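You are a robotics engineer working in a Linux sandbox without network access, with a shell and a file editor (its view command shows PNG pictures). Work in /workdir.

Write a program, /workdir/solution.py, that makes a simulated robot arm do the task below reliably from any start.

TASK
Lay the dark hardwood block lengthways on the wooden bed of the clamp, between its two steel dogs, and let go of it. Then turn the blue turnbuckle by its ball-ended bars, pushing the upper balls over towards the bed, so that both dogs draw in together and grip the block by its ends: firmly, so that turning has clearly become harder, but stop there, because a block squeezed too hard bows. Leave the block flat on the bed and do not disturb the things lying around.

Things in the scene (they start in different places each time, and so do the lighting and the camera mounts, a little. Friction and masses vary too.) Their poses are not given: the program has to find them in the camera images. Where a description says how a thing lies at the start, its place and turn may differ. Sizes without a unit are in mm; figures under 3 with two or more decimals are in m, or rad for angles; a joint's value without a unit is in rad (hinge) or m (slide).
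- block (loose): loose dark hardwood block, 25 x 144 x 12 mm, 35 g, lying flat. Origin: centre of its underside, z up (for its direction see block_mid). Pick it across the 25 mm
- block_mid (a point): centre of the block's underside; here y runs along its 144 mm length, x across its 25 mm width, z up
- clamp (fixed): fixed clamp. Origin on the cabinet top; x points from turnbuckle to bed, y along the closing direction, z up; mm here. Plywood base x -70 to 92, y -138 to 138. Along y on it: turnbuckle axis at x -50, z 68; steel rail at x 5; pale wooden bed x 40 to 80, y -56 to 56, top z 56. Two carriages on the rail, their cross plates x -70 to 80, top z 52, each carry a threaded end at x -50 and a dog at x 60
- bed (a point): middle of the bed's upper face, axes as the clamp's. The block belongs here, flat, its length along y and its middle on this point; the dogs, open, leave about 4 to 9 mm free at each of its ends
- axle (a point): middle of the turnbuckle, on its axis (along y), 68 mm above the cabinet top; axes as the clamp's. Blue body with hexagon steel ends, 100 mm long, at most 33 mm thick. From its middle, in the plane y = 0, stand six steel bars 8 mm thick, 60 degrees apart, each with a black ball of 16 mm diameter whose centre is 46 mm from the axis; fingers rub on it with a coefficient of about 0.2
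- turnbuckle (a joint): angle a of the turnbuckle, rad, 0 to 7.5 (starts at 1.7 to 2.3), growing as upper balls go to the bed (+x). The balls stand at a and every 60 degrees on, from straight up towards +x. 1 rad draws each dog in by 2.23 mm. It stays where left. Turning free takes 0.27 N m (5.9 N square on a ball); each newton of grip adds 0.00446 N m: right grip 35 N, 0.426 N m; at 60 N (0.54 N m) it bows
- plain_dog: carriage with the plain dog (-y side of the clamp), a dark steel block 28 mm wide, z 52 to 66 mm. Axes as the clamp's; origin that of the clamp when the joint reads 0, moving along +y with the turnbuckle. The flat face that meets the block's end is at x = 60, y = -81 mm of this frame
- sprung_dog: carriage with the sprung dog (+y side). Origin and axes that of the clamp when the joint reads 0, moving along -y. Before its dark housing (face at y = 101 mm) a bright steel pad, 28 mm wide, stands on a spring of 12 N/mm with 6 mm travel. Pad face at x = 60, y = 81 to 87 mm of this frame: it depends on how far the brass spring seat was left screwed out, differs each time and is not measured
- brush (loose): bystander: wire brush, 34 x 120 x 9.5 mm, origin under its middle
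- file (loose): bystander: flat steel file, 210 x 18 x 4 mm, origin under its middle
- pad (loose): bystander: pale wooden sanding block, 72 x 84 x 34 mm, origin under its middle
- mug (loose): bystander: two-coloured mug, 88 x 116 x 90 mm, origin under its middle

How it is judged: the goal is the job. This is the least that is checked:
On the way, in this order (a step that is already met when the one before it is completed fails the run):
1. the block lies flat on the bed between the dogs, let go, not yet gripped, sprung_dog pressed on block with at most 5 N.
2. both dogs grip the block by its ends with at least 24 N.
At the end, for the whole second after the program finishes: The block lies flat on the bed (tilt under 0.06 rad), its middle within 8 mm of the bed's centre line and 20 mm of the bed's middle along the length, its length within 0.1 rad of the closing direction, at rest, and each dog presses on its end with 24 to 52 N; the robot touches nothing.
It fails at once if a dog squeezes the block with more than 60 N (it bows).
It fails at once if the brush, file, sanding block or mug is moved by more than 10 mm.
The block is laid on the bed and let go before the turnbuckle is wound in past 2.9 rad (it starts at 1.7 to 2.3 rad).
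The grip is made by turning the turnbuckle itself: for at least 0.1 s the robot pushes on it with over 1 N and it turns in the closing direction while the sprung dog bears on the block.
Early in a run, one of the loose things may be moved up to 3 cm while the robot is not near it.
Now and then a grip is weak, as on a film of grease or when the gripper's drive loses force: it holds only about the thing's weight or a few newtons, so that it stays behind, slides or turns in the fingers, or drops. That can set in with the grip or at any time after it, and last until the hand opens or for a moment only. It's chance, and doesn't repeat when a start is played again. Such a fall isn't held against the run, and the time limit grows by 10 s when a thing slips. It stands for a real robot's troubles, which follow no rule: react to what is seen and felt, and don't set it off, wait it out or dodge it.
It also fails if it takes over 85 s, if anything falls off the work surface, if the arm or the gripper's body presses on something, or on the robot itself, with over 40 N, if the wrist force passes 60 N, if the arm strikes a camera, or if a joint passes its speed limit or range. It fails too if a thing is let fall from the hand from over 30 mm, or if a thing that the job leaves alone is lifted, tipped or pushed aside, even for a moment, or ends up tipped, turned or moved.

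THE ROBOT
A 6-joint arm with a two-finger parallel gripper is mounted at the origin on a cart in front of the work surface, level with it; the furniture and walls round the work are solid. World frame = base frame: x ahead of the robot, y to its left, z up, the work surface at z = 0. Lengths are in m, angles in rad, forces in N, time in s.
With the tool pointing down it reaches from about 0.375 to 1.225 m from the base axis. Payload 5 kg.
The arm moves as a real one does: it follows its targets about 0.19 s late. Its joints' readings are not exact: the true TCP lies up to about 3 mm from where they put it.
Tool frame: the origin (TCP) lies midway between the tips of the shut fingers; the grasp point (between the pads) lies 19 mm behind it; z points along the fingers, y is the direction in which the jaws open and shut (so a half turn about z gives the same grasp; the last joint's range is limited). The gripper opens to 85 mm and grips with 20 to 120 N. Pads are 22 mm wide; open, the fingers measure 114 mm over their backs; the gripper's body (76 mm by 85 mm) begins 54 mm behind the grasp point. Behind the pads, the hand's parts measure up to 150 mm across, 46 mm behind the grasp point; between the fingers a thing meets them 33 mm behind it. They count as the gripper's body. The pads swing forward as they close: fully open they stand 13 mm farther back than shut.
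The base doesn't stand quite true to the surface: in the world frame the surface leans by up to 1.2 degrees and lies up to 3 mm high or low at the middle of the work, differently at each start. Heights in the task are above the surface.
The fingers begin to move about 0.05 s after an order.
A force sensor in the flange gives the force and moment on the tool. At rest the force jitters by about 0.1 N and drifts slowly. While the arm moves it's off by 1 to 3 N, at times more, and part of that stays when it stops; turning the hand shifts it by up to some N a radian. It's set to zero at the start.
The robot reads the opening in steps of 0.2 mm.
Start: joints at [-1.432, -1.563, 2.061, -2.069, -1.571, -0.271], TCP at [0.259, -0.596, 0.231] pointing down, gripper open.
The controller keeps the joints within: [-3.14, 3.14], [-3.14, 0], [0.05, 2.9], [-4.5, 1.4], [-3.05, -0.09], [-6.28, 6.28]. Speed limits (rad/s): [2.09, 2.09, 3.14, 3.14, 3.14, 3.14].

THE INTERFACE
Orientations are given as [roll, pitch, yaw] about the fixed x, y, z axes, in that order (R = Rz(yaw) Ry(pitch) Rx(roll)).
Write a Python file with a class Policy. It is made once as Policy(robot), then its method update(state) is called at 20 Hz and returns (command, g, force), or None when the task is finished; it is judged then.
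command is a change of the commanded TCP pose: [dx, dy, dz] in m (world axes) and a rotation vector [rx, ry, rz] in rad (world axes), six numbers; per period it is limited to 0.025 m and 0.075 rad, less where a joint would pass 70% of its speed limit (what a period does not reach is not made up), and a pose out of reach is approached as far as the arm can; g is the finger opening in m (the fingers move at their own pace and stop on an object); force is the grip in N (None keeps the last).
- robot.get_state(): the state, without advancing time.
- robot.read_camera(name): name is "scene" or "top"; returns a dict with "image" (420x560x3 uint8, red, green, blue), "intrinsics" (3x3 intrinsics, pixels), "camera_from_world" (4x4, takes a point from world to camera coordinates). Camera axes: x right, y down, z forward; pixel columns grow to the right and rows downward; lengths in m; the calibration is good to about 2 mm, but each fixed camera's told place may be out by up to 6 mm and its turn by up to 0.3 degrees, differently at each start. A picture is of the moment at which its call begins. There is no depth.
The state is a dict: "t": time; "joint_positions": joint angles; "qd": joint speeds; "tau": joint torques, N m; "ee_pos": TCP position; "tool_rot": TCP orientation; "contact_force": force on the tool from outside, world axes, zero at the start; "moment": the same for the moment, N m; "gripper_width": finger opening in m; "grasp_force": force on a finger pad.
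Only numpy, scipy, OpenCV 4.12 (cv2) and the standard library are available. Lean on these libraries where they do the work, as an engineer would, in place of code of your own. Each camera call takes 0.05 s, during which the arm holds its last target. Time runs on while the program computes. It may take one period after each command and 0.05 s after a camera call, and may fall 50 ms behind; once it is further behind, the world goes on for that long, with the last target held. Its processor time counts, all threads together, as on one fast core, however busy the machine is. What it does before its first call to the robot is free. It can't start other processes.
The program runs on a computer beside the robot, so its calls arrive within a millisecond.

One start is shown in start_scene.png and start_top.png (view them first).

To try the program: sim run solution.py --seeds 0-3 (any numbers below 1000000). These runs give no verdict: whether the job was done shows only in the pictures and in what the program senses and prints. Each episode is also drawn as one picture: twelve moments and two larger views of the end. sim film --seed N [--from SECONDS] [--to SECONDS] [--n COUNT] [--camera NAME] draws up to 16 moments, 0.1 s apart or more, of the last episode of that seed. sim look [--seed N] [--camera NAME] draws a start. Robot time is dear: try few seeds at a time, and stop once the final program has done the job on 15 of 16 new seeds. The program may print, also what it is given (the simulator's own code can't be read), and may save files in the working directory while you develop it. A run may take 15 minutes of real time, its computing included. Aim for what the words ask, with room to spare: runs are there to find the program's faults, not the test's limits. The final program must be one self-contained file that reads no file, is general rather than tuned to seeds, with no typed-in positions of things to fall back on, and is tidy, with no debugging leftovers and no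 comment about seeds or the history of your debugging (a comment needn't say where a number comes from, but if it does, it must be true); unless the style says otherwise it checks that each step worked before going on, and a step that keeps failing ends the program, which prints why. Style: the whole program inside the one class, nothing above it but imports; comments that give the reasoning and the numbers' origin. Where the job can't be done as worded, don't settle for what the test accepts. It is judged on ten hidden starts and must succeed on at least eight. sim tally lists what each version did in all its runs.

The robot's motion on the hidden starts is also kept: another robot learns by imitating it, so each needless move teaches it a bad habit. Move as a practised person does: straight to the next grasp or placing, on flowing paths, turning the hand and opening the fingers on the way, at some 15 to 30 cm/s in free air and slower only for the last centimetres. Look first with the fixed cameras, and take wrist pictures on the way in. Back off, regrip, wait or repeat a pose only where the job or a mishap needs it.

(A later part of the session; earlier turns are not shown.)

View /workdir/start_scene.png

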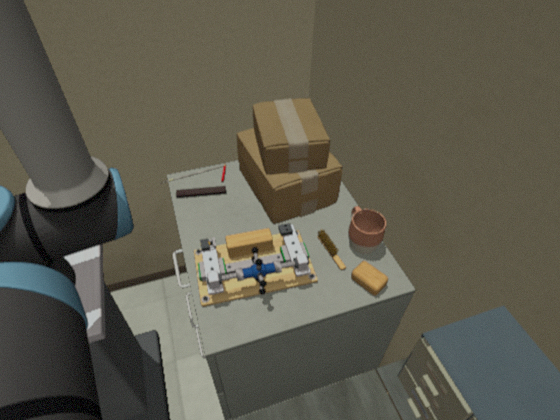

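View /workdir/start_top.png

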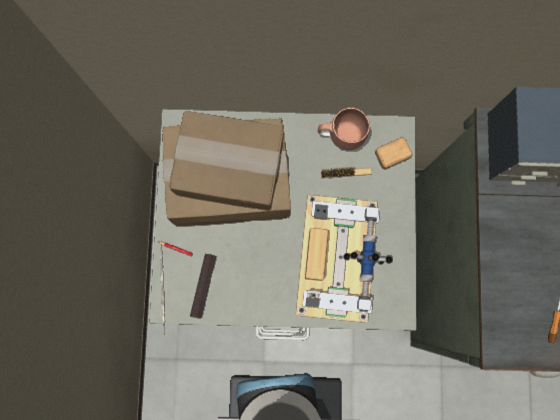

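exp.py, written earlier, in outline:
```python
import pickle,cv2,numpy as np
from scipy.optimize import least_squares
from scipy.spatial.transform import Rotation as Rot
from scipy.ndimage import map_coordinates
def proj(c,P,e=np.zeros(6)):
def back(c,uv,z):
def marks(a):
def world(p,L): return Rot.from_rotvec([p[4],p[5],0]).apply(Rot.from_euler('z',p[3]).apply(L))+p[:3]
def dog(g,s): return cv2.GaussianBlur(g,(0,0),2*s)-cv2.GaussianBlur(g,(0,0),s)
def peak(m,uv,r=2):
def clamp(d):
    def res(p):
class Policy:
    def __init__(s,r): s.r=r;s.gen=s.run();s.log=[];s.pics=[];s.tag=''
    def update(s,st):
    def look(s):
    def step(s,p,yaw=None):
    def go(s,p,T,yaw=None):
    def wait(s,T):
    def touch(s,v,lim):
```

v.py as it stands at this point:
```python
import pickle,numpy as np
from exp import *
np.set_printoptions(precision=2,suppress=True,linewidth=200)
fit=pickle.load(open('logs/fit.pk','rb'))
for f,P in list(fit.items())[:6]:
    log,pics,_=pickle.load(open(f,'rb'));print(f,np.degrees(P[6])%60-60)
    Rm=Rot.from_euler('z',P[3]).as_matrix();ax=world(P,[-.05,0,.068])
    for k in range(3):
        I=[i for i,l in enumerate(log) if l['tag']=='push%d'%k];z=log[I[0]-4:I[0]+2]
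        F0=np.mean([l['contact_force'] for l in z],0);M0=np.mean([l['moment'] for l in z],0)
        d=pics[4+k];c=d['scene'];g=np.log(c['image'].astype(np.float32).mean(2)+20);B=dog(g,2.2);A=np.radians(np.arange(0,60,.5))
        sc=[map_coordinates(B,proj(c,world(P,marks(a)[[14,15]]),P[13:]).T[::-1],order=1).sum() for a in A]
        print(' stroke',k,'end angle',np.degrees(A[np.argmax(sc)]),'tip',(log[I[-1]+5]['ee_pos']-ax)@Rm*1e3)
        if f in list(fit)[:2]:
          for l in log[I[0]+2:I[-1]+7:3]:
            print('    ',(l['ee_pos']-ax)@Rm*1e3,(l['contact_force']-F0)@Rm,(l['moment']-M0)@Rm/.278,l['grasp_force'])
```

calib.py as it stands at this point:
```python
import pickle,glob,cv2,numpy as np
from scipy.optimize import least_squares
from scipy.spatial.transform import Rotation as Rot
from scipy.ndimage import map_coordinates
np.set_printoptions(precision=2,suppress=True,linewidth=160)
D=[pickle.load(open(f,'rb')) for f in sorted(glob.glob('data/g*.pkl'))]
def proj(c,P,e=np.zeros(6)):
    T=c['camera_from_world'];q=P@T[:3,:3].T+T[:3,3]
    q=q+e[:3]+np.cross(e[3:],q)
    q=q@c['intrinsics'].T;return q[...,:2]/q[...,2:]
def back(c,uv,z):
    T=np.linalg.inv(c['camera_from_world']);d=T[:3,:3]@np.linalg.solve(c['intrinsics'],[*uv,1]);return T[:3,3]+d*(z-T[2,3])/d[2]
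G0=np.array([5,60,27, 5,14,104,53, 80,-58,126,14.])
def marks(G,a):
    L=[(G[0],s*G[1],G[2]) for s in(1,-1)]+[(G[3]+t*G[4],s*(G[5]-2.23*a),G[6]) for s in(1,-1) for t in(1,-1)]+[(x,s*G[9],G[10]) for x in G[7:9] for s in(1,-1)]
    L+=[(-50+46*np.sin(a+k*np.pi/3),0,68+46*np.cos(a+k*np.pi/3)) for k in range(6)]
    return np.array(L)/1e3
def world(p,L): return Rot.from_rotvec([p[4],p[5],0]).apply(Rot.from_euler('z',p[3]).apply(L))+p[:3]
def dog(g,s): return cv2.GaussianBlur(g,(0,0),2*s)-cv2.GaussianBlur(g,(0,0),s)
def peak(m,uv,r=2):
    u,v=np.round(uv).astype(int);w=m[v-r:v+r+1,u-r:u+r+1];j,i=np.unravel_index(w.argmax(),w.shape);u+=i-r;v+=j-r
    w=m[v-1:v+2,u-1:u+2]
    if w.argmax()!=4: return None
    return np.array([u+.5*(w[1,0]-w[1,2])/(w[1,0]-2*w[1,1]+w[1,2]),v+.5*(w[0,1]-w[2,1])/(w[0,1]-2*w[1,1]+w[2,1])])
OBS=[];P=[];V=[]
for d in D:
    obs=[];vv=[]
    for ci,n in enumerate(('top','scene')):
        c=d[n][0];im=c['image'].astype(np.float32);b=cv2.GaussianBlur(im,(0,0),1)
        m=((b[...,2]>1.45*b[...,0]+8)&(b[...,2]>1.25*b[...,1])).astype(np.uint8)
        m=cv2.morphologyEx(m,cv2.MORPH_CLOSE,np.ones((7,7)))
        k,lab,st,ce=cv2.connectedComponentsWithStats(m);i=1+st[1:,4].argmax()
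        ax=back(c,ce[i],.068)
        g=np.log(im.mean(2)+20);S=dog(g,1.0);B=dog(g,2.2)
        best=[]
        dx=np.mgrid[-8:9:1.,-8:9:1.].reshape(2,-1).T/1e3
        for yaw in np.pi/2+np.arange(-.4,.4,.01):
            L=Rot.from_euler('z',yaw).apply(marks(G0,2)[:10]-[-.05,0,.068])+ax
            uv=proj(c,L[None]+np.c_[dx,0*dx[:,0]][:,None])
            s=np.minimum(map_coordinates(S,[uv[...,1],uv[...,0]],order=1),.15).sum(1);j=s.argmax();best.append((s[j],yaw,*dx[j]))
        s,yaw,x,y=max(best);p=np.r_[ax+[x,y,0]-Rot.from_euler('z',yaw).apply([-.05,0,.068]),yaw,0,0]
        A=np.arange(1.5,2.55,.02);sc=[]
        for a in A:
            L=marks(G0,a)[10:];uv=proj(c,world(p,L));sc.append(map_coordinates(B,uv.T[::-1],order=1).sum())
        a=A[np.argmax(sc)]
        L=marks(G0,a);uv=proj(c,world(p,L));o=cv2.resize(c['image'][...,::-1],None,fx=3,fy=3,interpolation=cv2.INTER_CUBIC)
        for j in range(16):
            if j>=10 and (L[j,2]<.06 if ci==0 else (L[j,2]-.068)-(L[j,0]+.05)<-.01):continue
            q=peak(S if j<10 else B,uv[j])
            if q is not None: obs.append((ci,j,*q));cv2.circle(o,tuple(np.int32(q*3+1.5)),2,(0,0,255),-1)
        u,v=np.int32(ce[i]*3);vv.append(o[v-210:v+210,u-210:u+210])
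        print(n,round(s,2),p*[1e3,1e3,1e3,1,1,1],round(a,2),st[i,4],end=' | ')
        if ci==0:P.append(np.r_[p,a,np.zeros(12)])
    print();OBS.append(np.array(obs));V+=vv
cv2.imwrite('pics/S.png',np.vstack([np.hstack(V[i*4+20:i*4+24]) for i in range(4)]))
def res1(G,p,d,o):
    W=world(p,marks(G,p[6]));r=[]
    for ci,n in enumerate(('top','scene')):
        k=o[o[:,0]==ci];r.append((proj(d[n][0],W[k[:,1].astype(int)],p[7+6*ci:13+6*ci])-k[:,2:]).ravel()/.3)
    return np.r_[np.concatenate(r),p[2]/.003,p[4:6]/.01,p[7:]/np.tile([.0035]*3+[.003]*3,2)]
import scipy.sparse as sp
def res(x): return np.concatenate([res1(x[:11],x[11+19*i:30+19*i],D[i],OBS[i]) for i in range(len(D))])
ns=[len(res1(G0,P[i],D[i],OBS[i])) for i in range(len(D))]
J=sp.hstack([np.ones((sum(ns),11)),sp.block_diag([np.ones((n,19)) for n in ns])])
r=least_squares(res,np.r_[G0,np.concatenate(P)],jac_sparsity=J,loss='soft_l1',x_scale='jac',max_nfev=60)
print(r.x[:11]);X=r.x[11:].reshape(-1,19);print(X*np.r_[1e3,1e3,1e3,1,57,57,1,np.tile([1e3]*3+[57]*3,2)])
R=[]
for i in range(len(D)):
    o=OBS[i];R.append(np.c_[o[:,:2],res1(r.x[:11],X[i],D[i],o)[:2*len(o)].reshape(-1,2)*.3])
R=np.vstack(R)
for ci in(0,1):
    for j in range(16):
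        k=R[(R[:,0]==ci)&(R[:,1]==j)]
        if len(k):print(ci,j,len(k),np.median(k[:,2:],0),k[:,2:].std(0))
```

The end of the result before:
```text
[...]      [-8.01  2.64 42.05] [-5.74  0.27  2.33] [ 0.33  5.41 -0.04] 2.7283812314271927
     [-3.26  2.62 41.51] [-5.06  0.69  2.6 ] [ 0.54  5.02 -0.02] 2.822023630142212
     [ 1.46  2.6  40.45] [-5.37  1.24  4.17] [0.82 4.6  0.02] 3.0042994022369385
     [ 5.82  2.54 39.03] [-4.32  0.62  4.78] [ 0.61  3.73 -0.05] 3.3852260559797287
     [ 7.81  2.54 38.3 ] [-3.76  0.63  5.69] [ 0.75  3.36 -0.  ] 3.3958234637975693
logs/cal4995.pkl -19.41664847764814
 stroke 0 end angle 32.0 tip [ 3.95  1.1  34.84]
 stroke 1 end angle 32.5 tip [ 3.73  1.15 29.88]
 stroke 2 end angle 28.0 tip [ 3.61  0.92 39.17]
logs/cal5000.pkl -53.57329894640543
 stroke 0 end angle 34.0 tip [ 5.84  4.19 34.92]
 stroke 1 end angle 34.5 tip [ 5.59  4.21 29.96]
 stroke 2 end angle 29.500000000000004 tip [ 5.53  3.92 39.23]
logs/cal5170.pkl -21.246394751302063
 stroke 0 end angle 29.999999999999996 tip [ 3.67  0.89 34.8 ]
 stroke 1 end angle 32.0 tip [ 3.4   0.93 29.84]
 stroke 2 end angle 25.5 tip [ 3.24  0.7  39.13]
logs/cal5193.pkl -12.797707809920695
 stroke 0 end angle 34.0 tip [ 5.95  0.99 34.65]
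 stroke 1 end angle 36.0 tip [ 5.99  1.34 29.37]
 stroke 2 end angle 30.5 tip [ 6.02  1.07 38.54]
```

```bash
cd /workdir; cat > v.py <<'E'
import pickle,numpy as np
from exp import *
np.set_printoptions(precision=0,suppress=True,linewidth=220)
fit=pickle.load(open('logs/fit.pk','rb'));S=[]
for f,P in fit.items():
    log,pics,_=pickle.load(open(f,'rb'))
    Rm=Rot.from_euler('z',P[3]).as_matrix();ax=world(P,[-.05,0,.068])
    for k in range(2):
        I=[i for i,l in enumerate(log) if l['tag']=='push%d'%k];z=log[I[0]-4:I[0]+2]
        F0=np.mean([l['contact_force'] for l in z],0);M0=np.mean([l['moment'] for l in z],0)
        L=log[I[0]+2:I[-1]+7]
        p=np.array([(l['ee_pos']-ax)@Rm*1e3 for l in L]);F=np.array([(l['contact_force']-F0)@Rm for l in L]);M=np.array([(l['moment']-M0)@Rm for l in L])
        th=0*p[:,0]
        for _ in range(5):
            d=46*np.cos(th)-p[:,2];th=np.arcsin((p[:,0]+18+.2*d)/46)
        i=np.argmax(M[:,1]>1)+2;S.append((th[i:],d[i:],F[i:],M[i:]*1e3))
th,d,F,M=[np.concatenate([s[j] for s in S]) for j in range(4)]
print('L',np.sum(M[:,1]+12*F[:,2]-d*F[:,0])/np.sum(-F[:,0]))
for th,d,F,M in S:
    Fp=(M[:,1]+12*F[:,2])/(272-d);tau=Fp*(46*np.cos(th)+1.6)+F[:,2]*(46*np.sin(th)-7.8)
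    print(np.degrees(th[[0,-1]]),tau,np.round(tau.mean()),np.round(tau.std()))
E
python3 v.py
```

```text
L 278.65382116445915
[-17.  29.] [290. 295. 298. 309. 305. 312. 360. 335. 302. 326. 308. 299. 291. 288. 290. 285. 286. 285. 284. 283. 289. 295. 294. 279. 279. 283. 279. 281.] 297.0 18.0
[-29.  30.] [314. 322. 336. 331. 350. 331. 350. 328. 327. 316. 301. 323. 308. 309. 320. 304. 301. 308. 305. 304. 310. 300. 303. 297. 300. 299. 303. 296. 291. 295. 285. 292. 295. 288.] 310.0 16.0
[ 1. 35.] [290. 283. 279. 293. 293. 292. 289. 291. 290. 293. 288. 294. 280. 288. 281. 273. 274. 266. 258. 270. 272. 276.] 282.0 10.0
[-23.  37.] [310. 314. 323. 336. 330. 329. 323. 321. 310. 310. 304. 301. 308. 309. 301. 297. 300. 302. 303. 300. 302. 298. 289. 304. 309. 307. 306. 303. 301. 311. 295. 292. 281. 289. 280.] 306.0 12.0
[-16.  30.] [272. 291. 294. 297. 298. 303. 296. 293. 298. 296. 309. 284. 290. 299. 285. 295. 281. 294. 288. 294. 290. 296. 289. 279. 283. 271. 270. 276.] 290.0 10.0
[-27.  31.] [344. 351. 334. 333. 325. 321. 332. 317. 336. 329. 329. 313. 311. 314. 311. 316. 311. 304. 311. 304. 301. 297. 297. 298. 296. 297. 292. 289. 302. 302. 287. 288. 287. 285.] 311.0 17.0
[ 8. 33.] [289. 287. 279. 276. 289. 286. 286. 278. 278. 289. 288. 285. 284. 266. 271. 266. 271. 276.] 280.0 8.0
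[-25.  34.] [320. 331. 326. 337. 333. 326. 327. 325. 325. 330. 316. 316. 312. 306. 315. 312. 310. 304. 310. 307. 300. 301. 306. 308. 298. 300. 298. 287. 291. 312. 289. 277. 286. 287.] 310.0 15.0
[-19.  30.] [318. 290. 289. 315. 313. 301. 325. 315. 281. 319. 298. 298. 298. 289. 292. 292. 289. 286. 290. 289. 286. 284. 285. 284. 291. 282. 272. 267. 277. 275.] 293.0 14.0
[-28.  31.] [365. 333. 336. 326. 330. 317. 317. 324. 332. 321. 328. 308. 316. 319. 311. 312. 309. 309. 303. 310. 307. 301. 296. 290. 292. 293. 295. 310. 302. 300. 290. 283. 285. 288.] 311.0 17.0
[-12.  33.] [277. 268. 278. 286. 269. 286. 282. 281. 281. 278. 282. 276. 274. 289. 273. 274. 276. 273. 279. 268. 271. 269. 262. 269. 255. 251. 253. 246.] 272.0 11.0
[-24.  35.] [324. 307. 317. 313. 316. 323. 321. 318. 311. 305. 311. 310. 310. 302. 303. 308. 306. 304. 306. 304. 302. 303. 297. 298. 302. 301. 311. 304. 298. 297. 279. 278. 283. 285.] 305.0 11.0
```

```bash
cd /workdir; cat > solution.py <<'E'
import cv2
import numpy as np
from scipy.interpolate import BSpline
from scipy.ndimage import map_coordinates
from scipy.optimize import least_squares
from scipy.spatial.transform import Rotation


class Policy:
    """Lay the block on the clamp's bed, then wind the turnbuckle until it grips.

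    Seeing: the told camera poses put things up to 1 cm out, more than the room between
    the dogs. So one least-squares fit ties together the clamp's screws, the block's ends
    and the blue cap on the robot's own wrist, and corrects both cameras on the way in.
    Turning: the shut fingers push one ball after another over the top. A stroke made
    while the dogs are still free shows what free turning feels like; the torque above
    that tells how hard the dogs grip.

    The job is one generator, run(), that yields a command per period. Units are m, rad,
    N and s. "Clamp frame" is the task's. A block pose is (x, y, z, yaw, pitch) of the
    block's centre in that frame; a hand pose is (x, y, z, yaw) in the world frame.
    """

    PERIOD = 0.05
    SPEED = 0.27            # in free air
    ACCELERATION = 0.7
    TRIES = 4               # of laying the block, before giving up

    # From the task's description.
    BLOCK = np.array([0.025, 0.144, 0.012])
    BED = np.array([0.060, 0.0, 0.056])
    AXLE = np.array([-0.050, 0.0, 0.068])
    DOG_TOP = 0.066
    BALL_ORBIT, BALL_RADIUS, BALL_STEP = 0.046, 0.008, np.pi / 3
    LEAD = 0.00223          # each dog's travel per radian
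    TORQUE_PER_GRIP = 0.00446
    GRIP_PER_RAD = 2 * LEAD * 12000
    RIGHT_GRIP = 35.0
    # The dogs' faces stand 162 to 168 mm apart at angle 0, so they meet the block here.
    FIRST_TOUCH = (0.162 - 0.144) / (2 * LEAD)
    LAST_TOUCH = (0.168 - 0.144) / (2 * LEAD)
    # The pad stands 0 to 6 mm farther out than the plain dog, so on average the middle
    # of the gap lies 1.5 mm towards the pad.
    SEAT = np.array([0.060, 0.0015, 0.062])

    # Dark screw heads in the clamp frame at angle 0, measured in pictures from both
    # cameras: four on the carriages (they move with the dogs), two on the rail, and the
    # three on the base that both cameras see.
    SCREWS = np.array([[19, 104, 55], [-9, 104, 55], [19, -104, 55], [-9, -104, 55],
                       [5, 59.5, 30], [5, -59.5, 30],
                       [80, 126, 17.5], [-58, 126, 17.5], [-58, -126, 17.5]]) / 1000
    # The wrist cap's lower and upper rims as (radius, height above the TCP, drop on the
    # side away from the base), fitted to pictures and to touches on the bed.
    CAP_RIMS = np.array([[46.9, 319.5, 19.7], [43.0, 341.5, 6.1]]) / 1000

    # Measured in trial pushes with the fingers shut at 60 N: a ball's centre is 18 mm
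    # ahead of the TCP, plus 0.2 of the depth of the tips below it (the fingers taper),
    # and the force sensor is 279 mm above the TCP.
    PUSH_FORCE, PUSH_OFFSET, TAPER, SENSOR_HEIGHT = 60.0, 0.018, 0.2, 0.279
    # A stroke ends 25 degrees past the top. The last may run on to 40, where the next
    # ball still clears the fingers' backs, if that saves another stroke.
    STROKE_END, STROKE_LIMIT = np.radians(25), np.radians(40)
    TURN_RATE = 0.8

    # Parts of the fitted vector: each camera's shift and turn; the clamp's x, y, z, yaw
    # and lean; the turnbuckle's angle at the start; the block's pose.
    CAMERA = {"top": slice(0, 6), "scene": slice(6, 12)}
    CLAMP, ANGLE, POSE = slice(12, 18), 18, slice(19, 24)

    def __init__(self, robot):
        self.robot = robot
        self.fit = np.zeros(24)
        self.clamp_marks = []       # (picture, landmark numbers, pixels)
        self.cap_marks = []         # (picture, world point, pixel)
        self.block_marks = {}       # camera: (picture, pixels of the two ends)
        self.on_table = True
        self.forces = []
        self.opening, self.squeeze = 0.085, 30.0
        self.steps = self.run()

    def update(self, state):
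        self.state = state
        self.forces = self.forces[-11:] + [state["contact_force"]]
        try:
            return next(self.steps, None)
        except RuntimeError as reason:
            print(f"Stopped at {state['t']:.1f} s: {reason}")
            return None

    # ------------------------------------------------------------------ the job

    def run(self):
        self.target = np.r_[self.state["ee_pos"], self.state["tool_rot"][2]]
        self.pace = 0.0
        pictures = [self.shoot("top"), self.shoot("scene")]
        self.find_clamp(pictures)
        self.find_block(pictures)
        for _ in range(self.TRIES):
            trouble = (yield from self.pick()) or (yield from self.lay())
            trouble = trouble or (yield from self.go_to_first_ball())
            if not trouble:
                break
            print(f"{self.state['t']:.1f} s: {trouble}; looking again")
            yield from self.stand_back()
            if self.seated():
                yield from self.go_to_first_ball()
                break
        else:
            raise RuntimeError(f"could not lay the block in {self.TRIES} tries")
        grip = yield from self.tighten()
        yield from self.withdraw()
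        print(f"Done: the block lies on the bed, gripped with about {grip:.0f} N")

    def pick(self):
        """Fly to the block and shut the fingers on it. Returns what went wrong, if anything."""
        start = self.target.copy()
        # 55 mm leaves 15 mm on each side of the block, and keeps the tips drawn back
        # about 4 mm until the arm has stopped.
        self.opening, self.squeeze = 0.055, 30.0

        def route():
            pose = self.fit[self.POSE]
            # The tips end 2 mm below the block's centre, 4 mm above what it lies on.
            goal = self.hand(pose[:3] - [0, 0, 0.002], pose[3])
            over = np.r_[goal[:2], goal[2] + 0.11, goal[3]]
            way = np.linalg.norm((over - start)[:2])
            # Stay above the balls (122 mm high) until 12 cm from the block.
            near = over + (start - over) * min(0.12 / max(way, 0.01), 0.5)
            near[2] = 0.16
            return [near, over, goal]

        if (yield from self.travel(route, chore=self.watch_block(), stop=self.bumped)):
            return "the fingers met something on the way down"
        yield from self.settle()
        self.opening = 0.0
        for _ in range(20):
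            yield self.command(self.target)
            if self.state["grasp_force"] > 10 or self.state["gripper_width"] < 0.008:
                break
        if not self.holding():
            return f"the fingers shut to {self.state['gripper_width'] * 1000:.0f} mm, not on the block"
        return None

    def watch_block(self):
        """Look again on the way in: the block may have been moved, and the cap comes into view."""
        for distance, name in ((0.36, "top"), (0.15, "scene"), (0.15, "top")):
            while self.left > distance:
                yield
            picture = self.shoot(name)
            self.sight_cap(picture)
            if self.on_table and (name == "scene" or self.left > 0.25):
                self.follow_block(picture)
            yield
            self.adjust()

    def lay(self):
        """Carry the block over the bed, lower it until it touches, and let go."""
        start = self.target.copy()
        # Where the block's centre sits in the hand (along it, up) and how it is pitched.
        self.in_hand = np.array([0.0, 0.002, self.fit[self.POSE][4]])
        self.lost = False

        def route():
            along, up, pitch = self.in_hand
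            yaw = self.hand(self.SEAT, 0)[3]
            goal = self.hand(self.SEAT - [0, along, up], 0)
            # Stop 2.5 mm short of the first touch; a pitched block meets the bed's end first.
            goal[2] += 0.0025 + 0.056 * abs(np.tan(pitch))
            height = max(goal[2] + 0.034, start[2] + 0.02)
            # Bow the path 25 mm towards the robot: that side is open, while beyond
            # the block stand boxes that its far end would brush.
            inner = min(start[0], goal[0]) - min(0.025, 0.3 * abs(goal[1] - start[1]))
            return [np.r_[start[:2], height, start[3]],
                    np.r_[inner, 0.3 * start[1] + 0.7 * goal[1], height, yaw],
                    np.r_[goal[:2], height, yaw], goal]

        def dropped():
            return self.lost or not self.holding()

        if (yield from self.travel(route, speed=0.22, end_speed=0.005, chore=self.watch_hold(),
                                   stop=lambda: dropped() or self.bumped())):
            return "the block slipped" if dropped() else "the block met something on the way"
        # Arm and bed are stiff (some 70 N/mm in a trial), so feel for the bed at 5 mm/s.
        # A pitched block needs a few newtons more to swivel flat between the pads.
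        free = np.median(self.forces, axis=0)[2]
        enough = 3.0 if abs(self.in_hand[2]) < 0.05 else 8.0
        floor = self.hand(self.SEAT, 0)[2] - self.in_hand[1] - 0.004
        while self.state["contact_force"][2] - free < enough and self.target[2] > floor and self.holding():
            yield self.command(self.target - [0, 0, 0.005 * self.PERIOD, 0])
        self.opening = 0.042
        rest = self.target.copy()
        rest[2] = self.state["ee_pos"][2] + 0.001
        yield from self.let_go(rest)
        return None

    def watch_hold(self):
        """See how the block sits in the fingers, once lifted and again just short of the bed."""
        lifted = self.state["ee_pos"][2] + 0.025
        while self.state["ee_pos"][2] < lifted and self.left > 0.08:
            yield
        self.lost = not self.sight_held_block(self.shoot("scene"))
        yield
        while self.left > 0.045:
            yield
        self.sight_held_block(self.shoot("scene"))

    def let_go(self, pose):
        for _ in range(10):
            yield self.command(pose)
            if self.state["gripper_width"] > 0.032:
                break

    def go_to_first_ball(self):
        """Rise, shut the fingers and drop in behind the top ball, checking the block on the way."""
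        self.ball = self.fit[self.ANGLE] - 2 * self.BALL_STEP    # from straight up
        entry = self.behind_ball(self.ball)
        height = self.hand(self.AXLE + [0, 0, 0.080], 0)[2]      # balls reach 54 mm above the axle
        route = [np.r_[self.target[:2], height, self.target[3]], np.r_[entry[:2], height, entry[3]], entry]
        self.lost = False
        yield from self.travel(lambda: route, speed=0.2, end_speed=0.03, chore=self.watch_seat(),
                               stop=lambda: self.lost)
        return "the block is not flat between the dogs" if self.lost else None

    def watch_seat(self):
        """Each camera sees the laid block at a different moment of the hand's way."""
        while self.to_clamp(self.state["ee_pos"])[2] < self.DOG_TOP + 0.012:
            yield
        self.opening, self.squeeze = 0.0, self.PUSH_FORCE
        pictures = [self.shoot("scene")]
        while self.left > 0.02:
            yield
        pictures.append(self.shoot("top"))
        self.lost = not self.check_seat(pictures)

    def stand_back(self):
        """After a mishap: put down what is still held, uncover the work and find the block."""
        if self.holding() and not self.lost:
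            yield from self.put_down()
        self.opening = max(self.opening, 0.042) if self.opening else 0.055
        yield from self.let_go(self.target)
        aside = self.hand(self.AXLE + [-0.02, 0, 0.10], 0)
        route = [np.r_[self.target[:2], aside[2], self.target[3]], aside]
        yield from self.travel(lambda: route)
        yield from self.settle()
        self.on_table = False
        self.find_block([self.shoot("top"), self.shoot("scene")])

    def put_down(self):
        yield from self.settle()

    def tighten(self):
        """Push ball after ball over the top until the dogs grip. Returns the grip."""
        turned = 2 * self.BALL_STEP     # the turnbuckle's angle less that of the pushed ball
        free, felt = [], []             # (ball angle, torque); (turnbuckle angle, grip)
        goal = np.inf
        zero = np.r_[self.state["contact_force"], self.state["moment"]]
        while True:
            order, end, pushed, dwell = self.ball - 0.12, self.STROKE_END, [], 0
            while dwell < (6 if end + turned >= goal else 2):
                end = goal - turned if goal - turned < self.STROKE_LIMIT else self.STROKE_END
                dwell += order >= end
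                order = max(order, min(order + self.TURN_RATE * self.PERIOD, end))
                yield self.command(self.push_pose(order))
                ball, torque = self.feel(zero)
                if torque > 0.75 or np.linalg.norm(self.state["contact_force"] - zero[:3]) > 35:
                    yield from self.withdraw()
                    raise RuntimeError("the turnbuckle is jammed")
                # Half the free torque of 0.27 N m means the fingers are on the ball.
                if torque < 0.135:
                    continue
                self.ball = ball
                pushed.append((ball, torque))
                # The first 0.15 s of a push hold the jolt of meeting the ball.
                if len(pushed) <= 3 or dwell > 2:
                    continue
                if turned + self.STROKE_END < self.FIRST_TOUCH:
                    if turned > 2.5 * self.BALL_STEP:
                        free.append((ball, torque))
                else:
                    easy = np.polyval(np.polyfit(*np.transpose(free), 1), ball)
                    felt.append((turned + ball, (torque - easy) / self.TORQUE_PER_GRIP))
                    goal = self.closing_angle(felt)
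            self.note(turned, pushed, felt, goal)
            if len(pushed) < 4 and goal == np.inf:
                yield from self.withdraw()
                raise RuntimeError("the fingers missed the ball")
            if end + turned >= goal:
                return self.RIGHT_GRIP + (turned + self.ball - goal) * self.GRIP_PER_RAD
            if turned + self.ball > self.LAST_TOUCH + 0.9:
                yield from self.withdraw()
                raise RuntimeError("the dogs are wound in, but turning has not become harder")
            self.ball -= self.BALL_STEP
            turned += self.BALL_STEP
            zero = yield from self.go_to_next_ball()

    def note(self, *a):
        pass

    def closing_angle(self, felt):
        """The angle for the right grip, or infinity while no rise is felt.

        The grip is nil until the dogs touch, then rises at the spring's known rate, so
        only the angle of touch has to be fitted, and all samples help to fix it.
        """
        angle, grip = np.transpose(felt)
        touch = np.arange(self.FIRST_TOUCH - 0.4, angle[-1] + 0.02, 0.005)
        if not len(touch):
            return np.inf
        model = self.GRIP_PER_RAD * np.maximum(angle - touch[:, None], 0)
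        touch = touch[np.abs(model - grip).sum(axis=1).argmin()]
        # Samples scatter by 2 to 3 N, so wait for 12 N before believing the rise.
        if (angle[-1] - touch) * self.GRIP_PER_RAD < 12:
            return np.inf
        return touch + self.RIGHT_GRIP / self.GRIP_PER_RAD

    def go_to_next_ball(self):
        """Hop back over the next ball. Returns the sensor's reading in free air."""
        entry = self.behind_ball(self.ball)
        here = self.to_clamp(self.target[:3])
        height = self.AXLE[2] + self.BALL_ORBIT * np.cos(self.ball) + self.BALL_RADIUS + 0.016
        route = [self.hand([here[0] - 0.002, 0, height], 0),
                 self.hand([self.to_clamp(entry[:3])[0] - 0.004, 0, height], 0), entry]
        readings = []

        def record():
            while self.left > 0:
                readings.append(np.r_[self.state["contact_force"], self.state["moment"]])
                yield

        yield from self.travel(lambda: route, speed=0.16, end_speed=0.03, chore=record())
        # The sensor's zero wanders as the arm moves, so it is taken anew for each stroke,
        # leaving out the first 0.35 s, in which the lagging fingers still touch the ball.
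        return np.mean(readings[7:], axis=0)

    def withdraw(self):
        """Lift the fingers off the ball and clear of the turnbuckle."""
        here = self.to_clamp(self.target[:3])
        route = [self.hand([here[0] - 0.003, 0, here[2] + 0.03], 0), self.hand([here[0] - 0.03, 0, 0.17], 0)]
        yield from self.travel(lambda: route, speed=0.2)
        yield from self.settle()

    # ------------------------------------------------------------------ feeling

    def holding(self):
        return abs(self.state["gripper_width"] - self.BLOCK[0]) < 0.006

    def bumped(self):
        """A jump in force well beyond the 1 to 3 N that moving puts on the sensor."""
        return np.linalg.norm(self.forces[-1] - np.median(self.forces, axis=0)) > 10

    def push_pose(self, ball):
        """The hand pose that holds a ball at this angle from straight up.

        The tips start 17 mm below the ball's centre and climb 9 mm per radian. So the ball
        rolls down the finger with little rubbing, and the tips stay off its bar.
        """
        depth = 0.0115 - 0.009 * min(ball, 0.5)
        return self.hand(self.AXLE + [self.BALL_ORBIT * np.sin(ball) - self.PUSH_OFFSET - self.TAPER * depth,
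                                      0, self.BALL_ORBIT * np.cos(ball) - depth], 0)

    def behind_ball(self, ball):
        """Where a stroke begins: 0.12 rad, some 5 mm, short of the ball."""
        return self.push_pose(ball - 0.12)

    def feel(self, zero):
        """The pushed ball's angle and the torque on the turnbuckle."""
        x, _, z = self.to_clamp(self.state["ee_pos"]) - self.AXLE
        ball = 0.0
        for _ in range(4):
            depth = self.BALL_ORBIT * np.cos(ball) - z
            ball = np.arcsin(np.clip((x + self.PUSH_OFFSET + self.TAPER * depth) / self.BALL_ORBIT, -1, 1))
        axes, _ = self.frame(self.fit)
        down = (self.state["contact_force"] - zero[:3]) @ axes[:, 2]
        moment = (self.state["moment"] - zero[3:]) @ axes[:, 1]
        # Over the hand's long lever the moment gives the forward push with less noise
        # than the force reading does. The finger's back is 12 mm ahead of the TCP.
        forward = (moment + 0.012 * down) / (self.SENSOR_HEIGHT - depth)
        torque = (forward * (self.BALL_ORBIT * np.cos(ball) + self.TAPER * self.BALL_RADIUS)
                  + down * (self.BALL_ORBIT * np.sin(ball) - self.BALL_RADIUS))
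        return ball, torque

    # ------------------------------------------------------------------ moving

    def hand(self, point, yaw):
        """The hand pose at a clamp-frame point with the jaws across a block of this yaw."""
        turn = self.fit[self.CLAMP][3] + yaw + np.pi / 2 - self.target[3]
        # Half a turn gives the same grasp: take the nearer one.
        return np.r_[self.to_world(point), self.target[3] + (turn + np.pi / 2) % np.pi - np.pi / 2]

    def command(self, pose):
        """Step towards a hand pose, inside the limits so that the running sum stays true."""
        step = pose - self.target
        step /= max(1.0, np.linalg.norm(step[:3]) / 0.0245, abs(step[3]) / 0.07)
        self.target = self.target + step
        return np.r_[step[:3], 0, 0, step[3]], self.opening, self.squeeze

    def travel(self, route, speed=SPEED, end_speed=0.0, chore=None, stop=None):
        """Follow a spline that rounds the corners of route(), with a ramped speed.

        The route is asked for each period, so new sightings bend the path, and the chore
        (a generator) gets one turn per period. Returns True if stop() cut the move short.
        """
        start, last = self.target.copy(), self.state["t"] - self.PERIOD
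        share, slack, place = 0.0, np.zeros(4), None
        self.left = np.inf
        while True:
            corners = np.array([start, *route()])
            knots = np.r_[0, 0, np.linspace(0, 1, len(corners) - 1), 1, 1]
            path = BSpline(knots, corners, 2)(np.linspace(0, 1, 120))
            # A radian of the hand's turn counts as 0.2 m, which keeps it under its limit.
            along = np.r_[0, np.linalg.norm(np.diff(path, axis=0) * [1, 1, 1, 0.2], axis=1).cumsum()]
            length = max(along[-1], 1e-6)

            def at(fraction):
                return np.array([np.interp(fraction * length, along, column) for column in path.T])

            # A change of route is faded in, not jumped to.
            if place is not None:
                slack = 0.7 * (slack + place - at(share))
            # Camera calls take time too: go by the clock.
            elapsed, last = min(self.state["t"] - last, 2 * self.PERIOD), self.state["t"]
            brake = self.ACCELERATION * self.PERIOD / 2
            braking = np.sqrt(brake ** 2 + 2 * 0.6 * self.ACCELERATION * (1 - share) * length) - brake
            self.pace = min(speed, self.pace + self.ACCELERATION * elapsed, max(braking, end_speed, 0.01))
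            share = min(1.0, share + self.pace * elapsed / length)
            self.left, place = (1 - share) * length, at(share)
            yield self.command(place + slack)
            if chore and next(chore, "over") == "over":
                chore = None
            if stop and stop():
                # The arm lags its target: call it back to where it is now.
                self.pace = 0.0
                yield self.command(np.r_[self.state["ee_pos"], self.target[3]])
                return True
            if share == 1 and not chore and np.abs(place - self.target).max() < 0.0005:
                self.pace = 0.0
                return False

    def settle(self):
        """Let the arm catch up with its target."""
        for _ in range(10):
            if np.linalg.norm(self.state["ee_pos"] - self.target[:3]) < 0.002:
                break
            yield self.command(self.target)

    # ------------------------------------------------------------------ geometry

    def frame(self, fit):
        """The clamp's axes (as columns) and origin in the world."""
        x, y, z, yaw, lean_x, lean_y = fit[self.CLAMP]
        lean = cv2.Rodrigues(np.array([lean_x, lean_y, 0.0]))[0]
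        return lean @ cv2.Rodrigues(np.array([0.0, 0.0, yaw]))[0], np.array([x, y, z])

    def to_world(self, points):
        axes, origin = self.frame(self.fit)
        return np.asarray(points) @ axes.T + origin

    def to_clamp(self, points):
        axes, origin = self.frame(self.fit)
        return (points - origin) @ axes

    def project(self, picture, points, fit=None):
        """Pixels of world points, with the fitted correction of the camera's pose."""
        error = (self.fit if fit is None else fit)[self.CAMERA[picture["name"]]]
        told = picture["camera_from_world"]
        turn = cv2.Rodrigues(error[3:])[0]
        seen = (points @ (turn @ told[:3, :3]).T + turn @ told[:3, 3] + error[:3]) @ picture["intrinsics"].T
        return seen[..., :2] / seen[..., 2:]

    def landmarks(self, angle):
        """The nine screws and then the six balls, in the clamp frame."""
        screws = self.SCREWS.copy()
        screws[:4, 1] -= np.sign(screws[:4, 1]) * self.LEAD * angle
        bars = angle + self.BALL_STEP * np.arange(6)
        return np.vstack([screws, self.AXLE + self.BALL_ORBIT * np.c_[np.sin(bars), np.zeros(6), np.cos(bars)]])

    @staticmethod
    def block_points(pose, points):
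        """Points given in the block's own axes, from its centre, in the clamp frame."""
        turn = cv2.Rodrigues(np.array([0.0, 0.0, pose[3]]))[0] @ cv2.Rodrigues(np.array([pose[4], 0.0, 0.0]))[0]
        return points @ turn.T + pose[:3]

    def block_ends(self, pose):
        return self.block_points(pose, np.outer([-0.5, 0.5], [0, self.BLOCK[1], 0]))

    def adjust(self):
        """Fit cameras, clamp and block to everything sighted so far."""
        # Spreads of the told errors: cameras 6 mm and 0.3 degrees at most (plus the arm's
        # own 3 mm), surface 3 mm and 1.2 degrees.
        camera_spread = np.tile([0.004] * 3 + [0.003] * 3, 2)
        flat_spread = [0.0003, 0.003] if self.on_table else [0.05, 0.5]

        def misfit(fit):
            axes, origin = self.frame(fit)
            pose = fit[self.POSE]
            marks = self.landmarks(fit[self.ANGLE]) @ axes.T + origin
            ends = self.block_ends(pose) @ axes.T + origin
            parts = [fit[:12] / camera_spread, fit[self.CLAMP][[2, 4, 5]] / [0.004, 0.012, 0.012],
                     np.array([pose[2] - self.BLOCK[2] / 2, pose[4]]) / flat_spread]
            for picture, numbers, pixels in self.clamp_marks:
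                spread = np.where(numbers < len(self.SCREWS), 0.25, 0.6)[:, None]
                parts.append((self.project(picture, marks[numbers], fit) - pixels) / spread)
            for picture, point, pixel in self.cap_marks:
                parts.append((self.project(picture, point, fit) - pixel) / 0.4)
            for picture, pixels in self.block_marks.values():
                parts.append((self.project(picture, ends, fit) - pixels) / 0.4)
            return np.concatenate([part.ravel() for part in parts])

        self.fit = least_squares(misfit, self.fit, loss="soft_l1", f_scale=2.0, x_scale="jac",
                                 ftol=1e-3, max_nfev=10).x

    # ------------------------------------------------------------------ seeing

    def shoot(self, name):
        """A picture, the arm's state at that moment, and colour maps of it.

        The maps are differences of log colours, which shadows hardly change.
        """
        state = self.robot.get_state()
        picture = dict(self.robot.read_camera(name), name=name, state=state)
        red, green, blue = cv2.split(cv2.GaussianBlur(np.log(picture["image"] + np.float32(15)), (0, 0), 0.7))
        picture["light"] = (red + green + blue) / 3
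        picture["blue"] = blue - red
        # The block is reddish but, unlike pale wood and cardboard, not yellowish.
        picture["brown"] = np.clip(np.minimum(red - green, red - 2 * green + blue + 0.1), -0.1, 0.25)
        return picture

    @staticmethod
    def sample(image, pixels):
        return map_coordinates(image, [pixels[..., 1], pixels[..., 0]], order=1, mode="nearest")

    def overhead(self, picture, layer, centre, radius):
        """A map redrawn on the level plane through a world point, 4 mm a cell, and the cells' places."""
        steps = np.arange(-radius, radius, 0.004)
        places = centre + np.stack([*np.meshgrid(steps, steps), np.zeros((len(steps),) * 2)], axis=-1)
        return cv2.remap(picture[layer], self.project(picture, places).astype(np.float32), None,
                         cv2.INTER_LINEAR), places

    def align(self, picture, image, body, reach, turn):
        """Slide (by up to reach pixels) and turn a convex body's outline onto the edges of
        an image in which it is bright. Returns the move as a function of pixels, and the
        contrast at 64 points round the outline."""
        hull = cv2.convexHull(self.project(picture, body).astype(np.float32))[:, 0] @ [1, 1j]
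        sides = np.roll(hull, -1) - hull
        along = np.r_[0, np.abs(sides).cumsum()]
        stations = (np.arange(64) + 0.5) / 64 * along[-1]
        side = np.searchsorted(along, stations) - 1
        heading = sides[side] / np.abs(sides[side])
        rim = hull[side] + heading * (stations - along[side])
        middle = rim.mean()
        shift, angle, step, angle_step = 0j, 0.0, 1.0, 0.03
        count, angle_count = int(reach), int(np.ceil(turn / angle_step))
        for _ in range(3):
            grid = np.arange(-count, count + 1) * step
            shifts = (shift + grid[:, None] + 1j * grid).ravel()
            angles = angle + np.arange(-angle_count, angle_count + 1) * angle_step
            probes = rim - middle + np.array([[1.2j], [-1.2j]]) * heading     # just inside, just outside
            probes = middle + shifts[:, None, None, None] + np.exp(1j * angles)[:, None, None] * probes
            flat = probes.astype(np.complex64).reshape(-1, 128, 1).view(np.float32)
            values = cv2.remap(image, flat, None, cv2.INTER_LINEAR).reshape(probes.shape)
            contrast = values[:, :, 0] - values[:, :, 1]
            i, j = np.unravel_index(contrast.sum(axis=-1).argmax(), contrast.shape[:2])
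            shift, angle = shifts[i], angles[j]
            step, angle_step, count, angle_count = step / 3, angle_step / 3, 3, min(angle_count, 3)

        def move(pixels):
            moved = middle + shift + np.exp(1j * angle) * (pixels @ [1, 1j] - middle)
            return np.stack([moved.real, moved.imag], axis=-1)

        return move, contrast[i, j]

    def find_clamp(self, pictures):
        """Find the blue body, then the pattern of screws round it, then the balls."""
        # Both cameras agree on blue only at the axle's height. Search the arm's reach ahead.
        views = [self.overhead(p, "blue", np.array([0.8, 0, self.AXLE[2]]), 0.5) for p in pictures]
        blue = cv2.GaussianBlur(sum(np.maximum(view, 0) for view, _ in views), (0, 0), 4)
        axle = views[0][1][np.unravel_index(blue.argmax(), blue.shape)]
        screws = np.arange(len(self.SCREWS))
        self.fit[self.ANGLE] = 2.0      # the middle of the told range
        for picture in pictures:
            for layer, size in (("screws", 0.8), ("balls", 2.1)):
                picture[layer] = (cv2.GaussianBlur(picture["light"], (0, 0), 2.2 * size)
                                  - cv2.GaussianBlur(picture["light"], (0, 0), size))
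            spots = np.clip(cv2.dilate(picture["screws"], np.ones((3, 3))), 0, 0.12)
            shifts = np.mgrid[-14:15, -14:15].reshape(2, -1).T
            best = (-np.inf,)
            for yaw in np.arange(-np.pi, np.pi, 0.025):
                turn = Rotation.from_euler("z", yaw)
                pixels = self.project(picture, axle + turn.apply(self.landmarks(2.0)[screws] - self.AXLE))
                cells = np.clip(np.rint(pixels + shifts[:, None]).astype(int), 0, np.array(spots.shape[::-1]) - 1)
                score = spots[cells[..., 1], cells[..., 0]].sum(axis=1)
                score += 0.3 * picture["screws"][cells[..., 1], cells[..., 0]].clip(0, 0.2).sum(axis=1)
                if score.max() > best[0]:
                    best = score.max(), yaw, turn, pixels + shifts[score.argmax()]
            _, yaw, turn, pixels = best
            self.fit[self.CLAMP] = np.r_[axle - turn.apply(self.AXLE), yaw, 0, 0]
            self.clamp_marks.append(self.spots_near(picture, screws, pixels))
        self.adjust()
        self.adjust()

        def in_view(picture, angle):
            """The screws, and the balls on the camera's side of the axle."""
            marks = self.to_world(self.landmarks(angle))
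            eye = np.linalg.inv(picture["camera_from_world"])[:3, 3]
            hub = self.to_world(self.AXLE)
            facing = (marks - hub) @ (eye - hub) > -0.01
            facing[screws] = True
            return np.flatnonzero(facing), self.project(picture, marks[facing])

        # The balls repeat every 60 degrees, and the told range lies within one such step.
        angles = np.arange(1.55, 2.45, 0.02)
        darkness = [sum(self.sample(p["balls"], in_view(p, a)[1][len(screws):]).mean() for p in pictures)
                    for a in angles]
        self.fit[self.ANGLE] = angles[np.argmax(darkness)]
        self.clamp_marks = [self.spots_near(p, *in_view(p, self.fit[self.ANGLE])) for p in pictures]
        self.adjust()
        marks = self.to_world(self.landmarks(self.fit[self.ANGLE]))
        for picture, numbers, pixels in self.clamp_marks:
            if np.sum(np.linalg.norm(self.project(picture, marks[numbers]) - pixels, axis=1) < 1) < 6:
                raise RuntimeError(f"the clamp was not found in the {picture['name']} camera")

    def spots_near(self, picture, numbers, pixels):
        """The dark spots within 2.5 pixels of where landmarks are expected."""
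        offsets = np.mgrid[-2.5:2.6:0.125, -2.5:2.6:0.125].reshape(2, -1).T
        found = {}
        for number, pixel in zip(numbers, pixels):
            layer = picture["screws" if number < len(self.SCREWS) else "balls"]
            values = self.sample(layer, pixel + offsets)
            peak = offsets[values.argmax()]
            if values.max() > 0.02 and np.abs(peak).max() < 2.4:
                core = np.maximum(values - 0.6 * values.max(), 0) * (np.linalg.norm(offsets - peak, axis=1) < 2)
                found[number] = pixel + core @ offsets / core.sum()
        return picture, np.array(list(found), int), np.reshape(list(found.values()), (-1, 2))

    def sight_cap(self, picture):
        """Note where the camera sees the wrist cap, whose place the arm's joints tell."""
        state = picture["state"]
        around = np.linspace(0, 2 * np.pi, 48, endpoint=False)
        bearing = around + state["joint_positions"][0]
        cap = state["ee_pos"] + np.vstack([
            np.c_[radius * np.cos(bearing), radius * np.sin(bearing), height - drop * np.cos(around)]
            for radius, height, drop in self.CAP_RIMS])
        pixels = self.project(picture, cap)
        if pixels.min() < 10 or np.any(pixels.max(axis=0) > np.array(picture["blue"].shape[::-1]) - 10):
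            return
        move, contrast = self.align(picture, np.clip(picture["blue"], -0.15, 0.5), cap, 9, 0)
        if np.mean(contrast > 0.08) > 0.75:
            centre = cap.mean(axis=0)
            self.cap_marks.append((picture, centre, move(self.project(picture, centre))))

    def search_block(self, picture, centre, radius):
        """The rough pose of the best block-sized brown bar on the plane through a clamp-frame point."""
        view, places = self.overhead(picture, "brown", self.to_world(centre), radius + 0.09)
        x, y = np.meshgrid(*[np.arange(-22, 23) * 0.004] * 2)
        best = (-np.inf,)
        for heading in np.arange(0, np.pi, np.pi / 36):
            along = np.abs(x * np.cos(heading) + y * np.sin(heading))
            across = np.abs(y * np.cos(heading) - x * np.sin(heading))
            bar = (along < 0.072) & (across < 0.0125)
            ring = (along < 0.086) & (across < 0.030) & ~bar
            score = cv2.matchTemplate(view, np.float32(bar / bar.sum() - ring / ring.sum()), cv2.TM_CCORR)
            _, peak, _, (column, row) = cv2.minMaxLoc(score)
            best = max(best, (peak, heading, row + 22, column + 22))
        _, heading, row, column = best
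        yaw = (heading - self.fit[self.CLAMP][3]) % np.pi - np.pi / 2
        return np.r_[self.to_clamp(places[row, column])[:2], centre[2], yaw, 0]

    def sight_block(self, picture, pose, reach=3, turn=0.09):
        """The pixels of the block's two ends, if it is seen near this pose."""
        corners = self.BLOCK * (np.mgrid[:2, :2, :2].reshape(3, -1).T - 0.5)
        # Colour tells the block from its shadow; darkness makes the edge sharp.
        image = picture["brown"] - 0.12 * picture["light"]
        move, contrast = self.align(picture, image, self.to_world(self.block_points(pose, corners)), reach, turn)
        self.quality = np.mean(contrast > 0.07)
        if np.mean(contrast > 0.07) < 0.55:
            return None
        return move(self.project(picture, self.to_world(self.block_ends(pose))))

    def find_block(self, pictures):
        """Search the whole work surface from above, then fix the block with both cameras."""
        top, scene = pictures
        pose = self.search_block(top, np.array([0, 0, 0.006 if self.on_table else 0.03]), 0.45)
        poses = [pose, self.search_block(scene, pose[:3], 0.05)]
        poses[1][3] += np.pi * np.rint((pose[3] - poses[1][3]) / np.pi)
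        self.fit[self.POSE] = pose
        for _ in range(1 if self.on_table else 2):
            sightings = [(p, self.sight_block(p, guess)) for p, guess in zip(pictures, poses)]
            self.block_marks = {p["name"]: (p, ends) for p, ends in sightings if ends is not None}
            if not self.block_marks:
                raise RuntimeError("the block is not to be seen")
            self.adjust()
            poses = [self.fit[self.POSE]] * 2

    def follow_block(self, picture):
        """Sight the block anew; if it has been moved, forget the older sightings."""
        known = self.fit[self.POSE].copy()
        pose = self.search_block(picture, known[:3], 0.045)
        pose[3] += np.pi * np.rint((known[3] - pose[3]) / np.pi)
        ends = self.sight_block(picture, pose)
        if ends is None:
            return
        if np.abs(ends - self.project(picture, self.to_world(self.block_ends(known)))).max() > 1.5:
            self.block_marks = {}
            self.fit[self.POSE] = pose
        self.block_marks[picture["name"]] = picture, ends

    def sight_held_block(self, picture):
        """Update how the block sits in the fingers. Returns whether it is seen there."""
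        state = picture["state"]
        tips = self.to_clamp(state["ee_pos"])
        yaw = (state["tool_rot"][2] - self.fit[self.CLAMP][3]) % np.pi - np.pi / 2

        def pose(hold):
            return np.r_[tips + [-hold[0] * np.sin(yaw), hold[0] * np.cos(yaw), hold[1]], yaw, hold[2]]

        ends = self.sight_block(picture, pose(self.in_hand), 5, 0.3)
        if ends is None:
            return False

        def misfit(hold):
            seen = self.project(picture, self.to_world(self.block_ends(pose(hold))))
            return np.r_[(seen - ends).ravel() / 0.4, (hold - self.in_hand) / [0.003, 0.002, 0.1]]

        self.in_hand = least_squares(misfit, self.in_hand, x_scale="jac").x
        return True

    def check_seat(self, pictures):
        """Measure the laid block with both cameras and say whether it is seated."""
        guess = np.r_[self.SEAT, 0, 0]
        sightings = [(p, self.sight_block(p, guess, 6, 0.15)) for p in pictures]
        sightings = [(p, ends) for p, ends in sightings if ends is not None]
        if not sightings:
            return False

        def misfit(pose):
            ends = self.to_world(self.block_ends(pose))
            return np.concatenate([(self.project(p, ends) - seen).ravel() / 0.4 for p, seen in sightings]
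                                  + [(pose - guess) / [0.02, 0.02, 0.003, 0.2, 0.04]])

        self.laid = least_squares(misfit, guess, x_scale="jac").x
        return self.seated(self.laid)

    def seated(self, pose=None):
        """Flat on the bed, square, and with both ends between the dogs.

        An end caught on a dog would stand 10 mm high, a pitch of 0.07 rad or more.
        """
        pose = self.fit[self.POSE] if pose is None else pose
        return np.all(np.abs(pose - np.r_[self.SEAT, 0, 0]) < [0.006, 0.009, 0.004, 0.07, 0.045])
E
cat > offline.py <<'E'
import pickle,glob,time,numpy as np,cv2,sys
from solution import Policy
np.set_printoptions(precision=2,suppress=True,linewidth=200)
class R:
    def __init__(s,d): s.d=d
    def get_state(s): return s.d['st']
    def read_camera(s,n): return s.d[n][0]
V=[]
for f in sorted(glob.glob('data/g*.pkl')):
    p=Policy(R(pickle.load(open(f,'rb'))));t=time.process_time()
    try:
        pics=[p.shoot('top'),p.shoot('scene')];t0=time.process_time();p.find_clamp(pics);t1=time.process_time();p.find_block(pics);t2=time.process_time()
    except RuntimeError as e: print(f,e);continue
    m=p.to_world(p.landmarks(p.fit[18]));e=p.to_world(p.block_ends(p.fit[19:]))
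    print(p.fit[12:15]*1e3,p.fit[[15,18]],p.fit[19:22]*1e3,p.fit[22:],[len(n) for _,n,_ in p.clamp_marks],np.array([np.median(np.abs(p.project(a,m[n])-x)) for a,n,x in p.clamp_marks]),np.array([np.abs(p.project(a,e)-x).max() for a,x in p.block_marks.values()]),round(p.quality,2),np.array([t0-t,t1-t0,t2-t1]))
E
OMP_NUM_THREADS=1 python3 offline.py
```

```text
[ 519.3  -107.92   -2.35] [1.56 1.88] [216.81  44.97   6.1 ] [-0.4 -0. ] [13, 13] [0.12 0.09] [0.28 0.45] 0.97 [0.01 0.14 0.07]
[ 529.72 -175.11   -0.56] [1.65 1.79] [290.19  61.99   6.03] [ 0.34 -0.  ] [13, 12] [0.08 0.11] [0.24 0.36] 0.95 [0.01 0.15 0.08]
[ 523.74 -145.69   -0.13] [1.65 2.15] [306.25  58.68   6.07] [-0.02  0.  ] [12, 12] [0.05 0.08] [0.16 0.33] 1.0 [0.01 0.14 0.07]
[ 481.89 -107.92   -2.23] [1.47 1.92] [217.97  31.1    6.07] [0.43 0.  ] [11, 13] [0.09 0.08] [0.23 0.37] 0.98 [0.01 0.15 0.07]
[ 519.76 -124.19   -0.71] [1.68 2.11] [297.33  43.46   6.04] [ 0.07 -0.  ] [12, 13] [0.11 0.1 ] [0.14 0.26] 0.72 [0.01 0.15 0.07]
[ 510.14 -126.3    -4.68] [1.43 2.02] [252.59  64.61   6.1 ] [0.85 0.  ] [11, 12] [0.09 0.05] [0.23 0.59] 1.0 [0.01 0.15 0.08]
[ 519.27 -159.09   -1.24] [1.58 2.14] [238.32  48.51   6.07] [-0.26 -0.  ] [12, 13] [0.09 0.06] [0.24 0.44] 0.97 [0.01 0.16 0.08]
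[ 487.09 -113.68   -3.37] [1.72 2.05] [228.63   3.62   6.08] [-0.55  0.  ] [12, 13] [0.09 0.09] [0.3  0.51] 1.0 [0.01 0.15 0.07]
[ 512.95 -184.98    0.69] [1.52 2.09] [372.18  74.78   6.05] [ 0.48 -0.  ] [10, 13] [0.06 0.1 ] [0.33 0.55] 0.95 [0.01 0.15 0.07]
[ 511.15 -119.16   -4.68] [1.68 1.96] [252.98  38.52   6.05] [-0.72 -0.  ] [12, 13] [0.05 0.15] [0.15 0.39] 0.98 [0.01 0.15 0.07]
data/g19_590463.pkl the block is not to be seen
[ 482.57 -161.9    -3.75] [1.45 2.04] [303.32  88.78   6.07] [ 0.67 -0.  ] [12, 13] [0.13 0.16] [0.29 0.39] 1.0 [0.01 0.14 0.07]
[ 482.39 -154.92    1.51] [1.58 1.97] [321.72  24.06   6.06] [ 0.1 -0. ] [12, 13] [0.11 0.16] [0.16 0.34] 1.0 [0.01 0.15 0.07]
data/g21_697974.pkl the block is not to be seen
[ 525.95 -112.41   -2.04] [1.61 1.99] [186.6   59.35   6.02] [-0.3  0. ] [12, 13] [0.06 0.09] [0.09 0.14] 0.94 [0.01 0.16 0.07]
[ 509.12 -136.41    1.2 ] [1.45 2.11] [234.15 104.14   6.05] [ 0.31 -0.  ] [12, 13] [0.08 0.18] [0.16 0.25] 0.95 [0.01 0.16 0.07]
[ 497.71 -164.13   -8.57] [1.6  1.88] [300.24  41.32   6.08] [-0.27 -0.  ] [13, 13] [0.11 0.13] [0.25 0.56] 0.98 [0.01 0.15 0.07]
[ 506.88 -152.68   -4.37] [1.64 2.2 ] [302.07  31.45   6.04] [-0.29  0.  ] [12, 13] [0.06 0.1 ] [0.11 0.2 ] 1.0 [0.01 0.14 0.07]
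[ 470.59 -191.94   -0.81] [1.53 1.72] [356.9   23.22   6.03] [-0.03  0.  ] [13, 11] [0.1  0.11] [0.13 0.26] 1.0 [0.01 0.15 0.07]
[ 529.63 -186.66   -3.56] [1.53 2.26] [295.39  85.6    6.07] [0.37 0.  ] [12, 13] [0.09 0.07] [0.19 0.63] 1.0 [0.01 0.15 0.07]
[ 500.18 -119.49    0.52] [1.53 1.76] [285.79  40.71   6.09] [ 0.34 -0.  ] [13, 13] [0.14 0.08] [0.25 0.49] 1.0 [0.01 0.16 0.09]
[ 470.88 -171.79   -5.39] [1.6  1.76] [230.14  -1.79   6.08] [-0.64  0.  ] [13, 12] [0.12 0.07] [0.24 0.4 ] 1.0 [0.01 0.17 0.08]
[ 500.06 -141.43   -0.33] [1.62 2.21] [229.57  53.51   6.03] [0.05 0.  ] [12, 13] [0.07 0.13] [0.13 0.23] 1.0 [0.01 0.17 0.08]
[ 517.38 -145.14   -5.31] [1.51 1.74] [208.48  89.55   6.12] [0.4 0. ] [12, 11] [0.14 0.07] [0.36 0.49] 0.98 [0.01 0.16 0.07]
[ 519.6  -186.68    1.62] [1.54 2.31] [348.14  92.84   6.05] [-0.02  0.  ] [12, 13] [0.07 0.06] [0.16 0.33] 0.98 [0.01 0.15 0.07]
[ 504.61 -112.94   -2.92] [1.49 1.89] [291.59 109.68   6.06] [ 0.18 -0.  ] [13, 13] [0.07 0.1 ] [0.15 0.23] 0.98 [0.01 0.15 0.07]
data/g8_339149.pkl the block is not to be seen
[ 466.29 -148.33   -3.32] [1.43 1.8 ] [202.88  38.31   6.04] [0.46 0.  ] [13, 11] [0.13 0.12] [0.17 0.42] 1.0 [0.01 0.17 0.07]
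```

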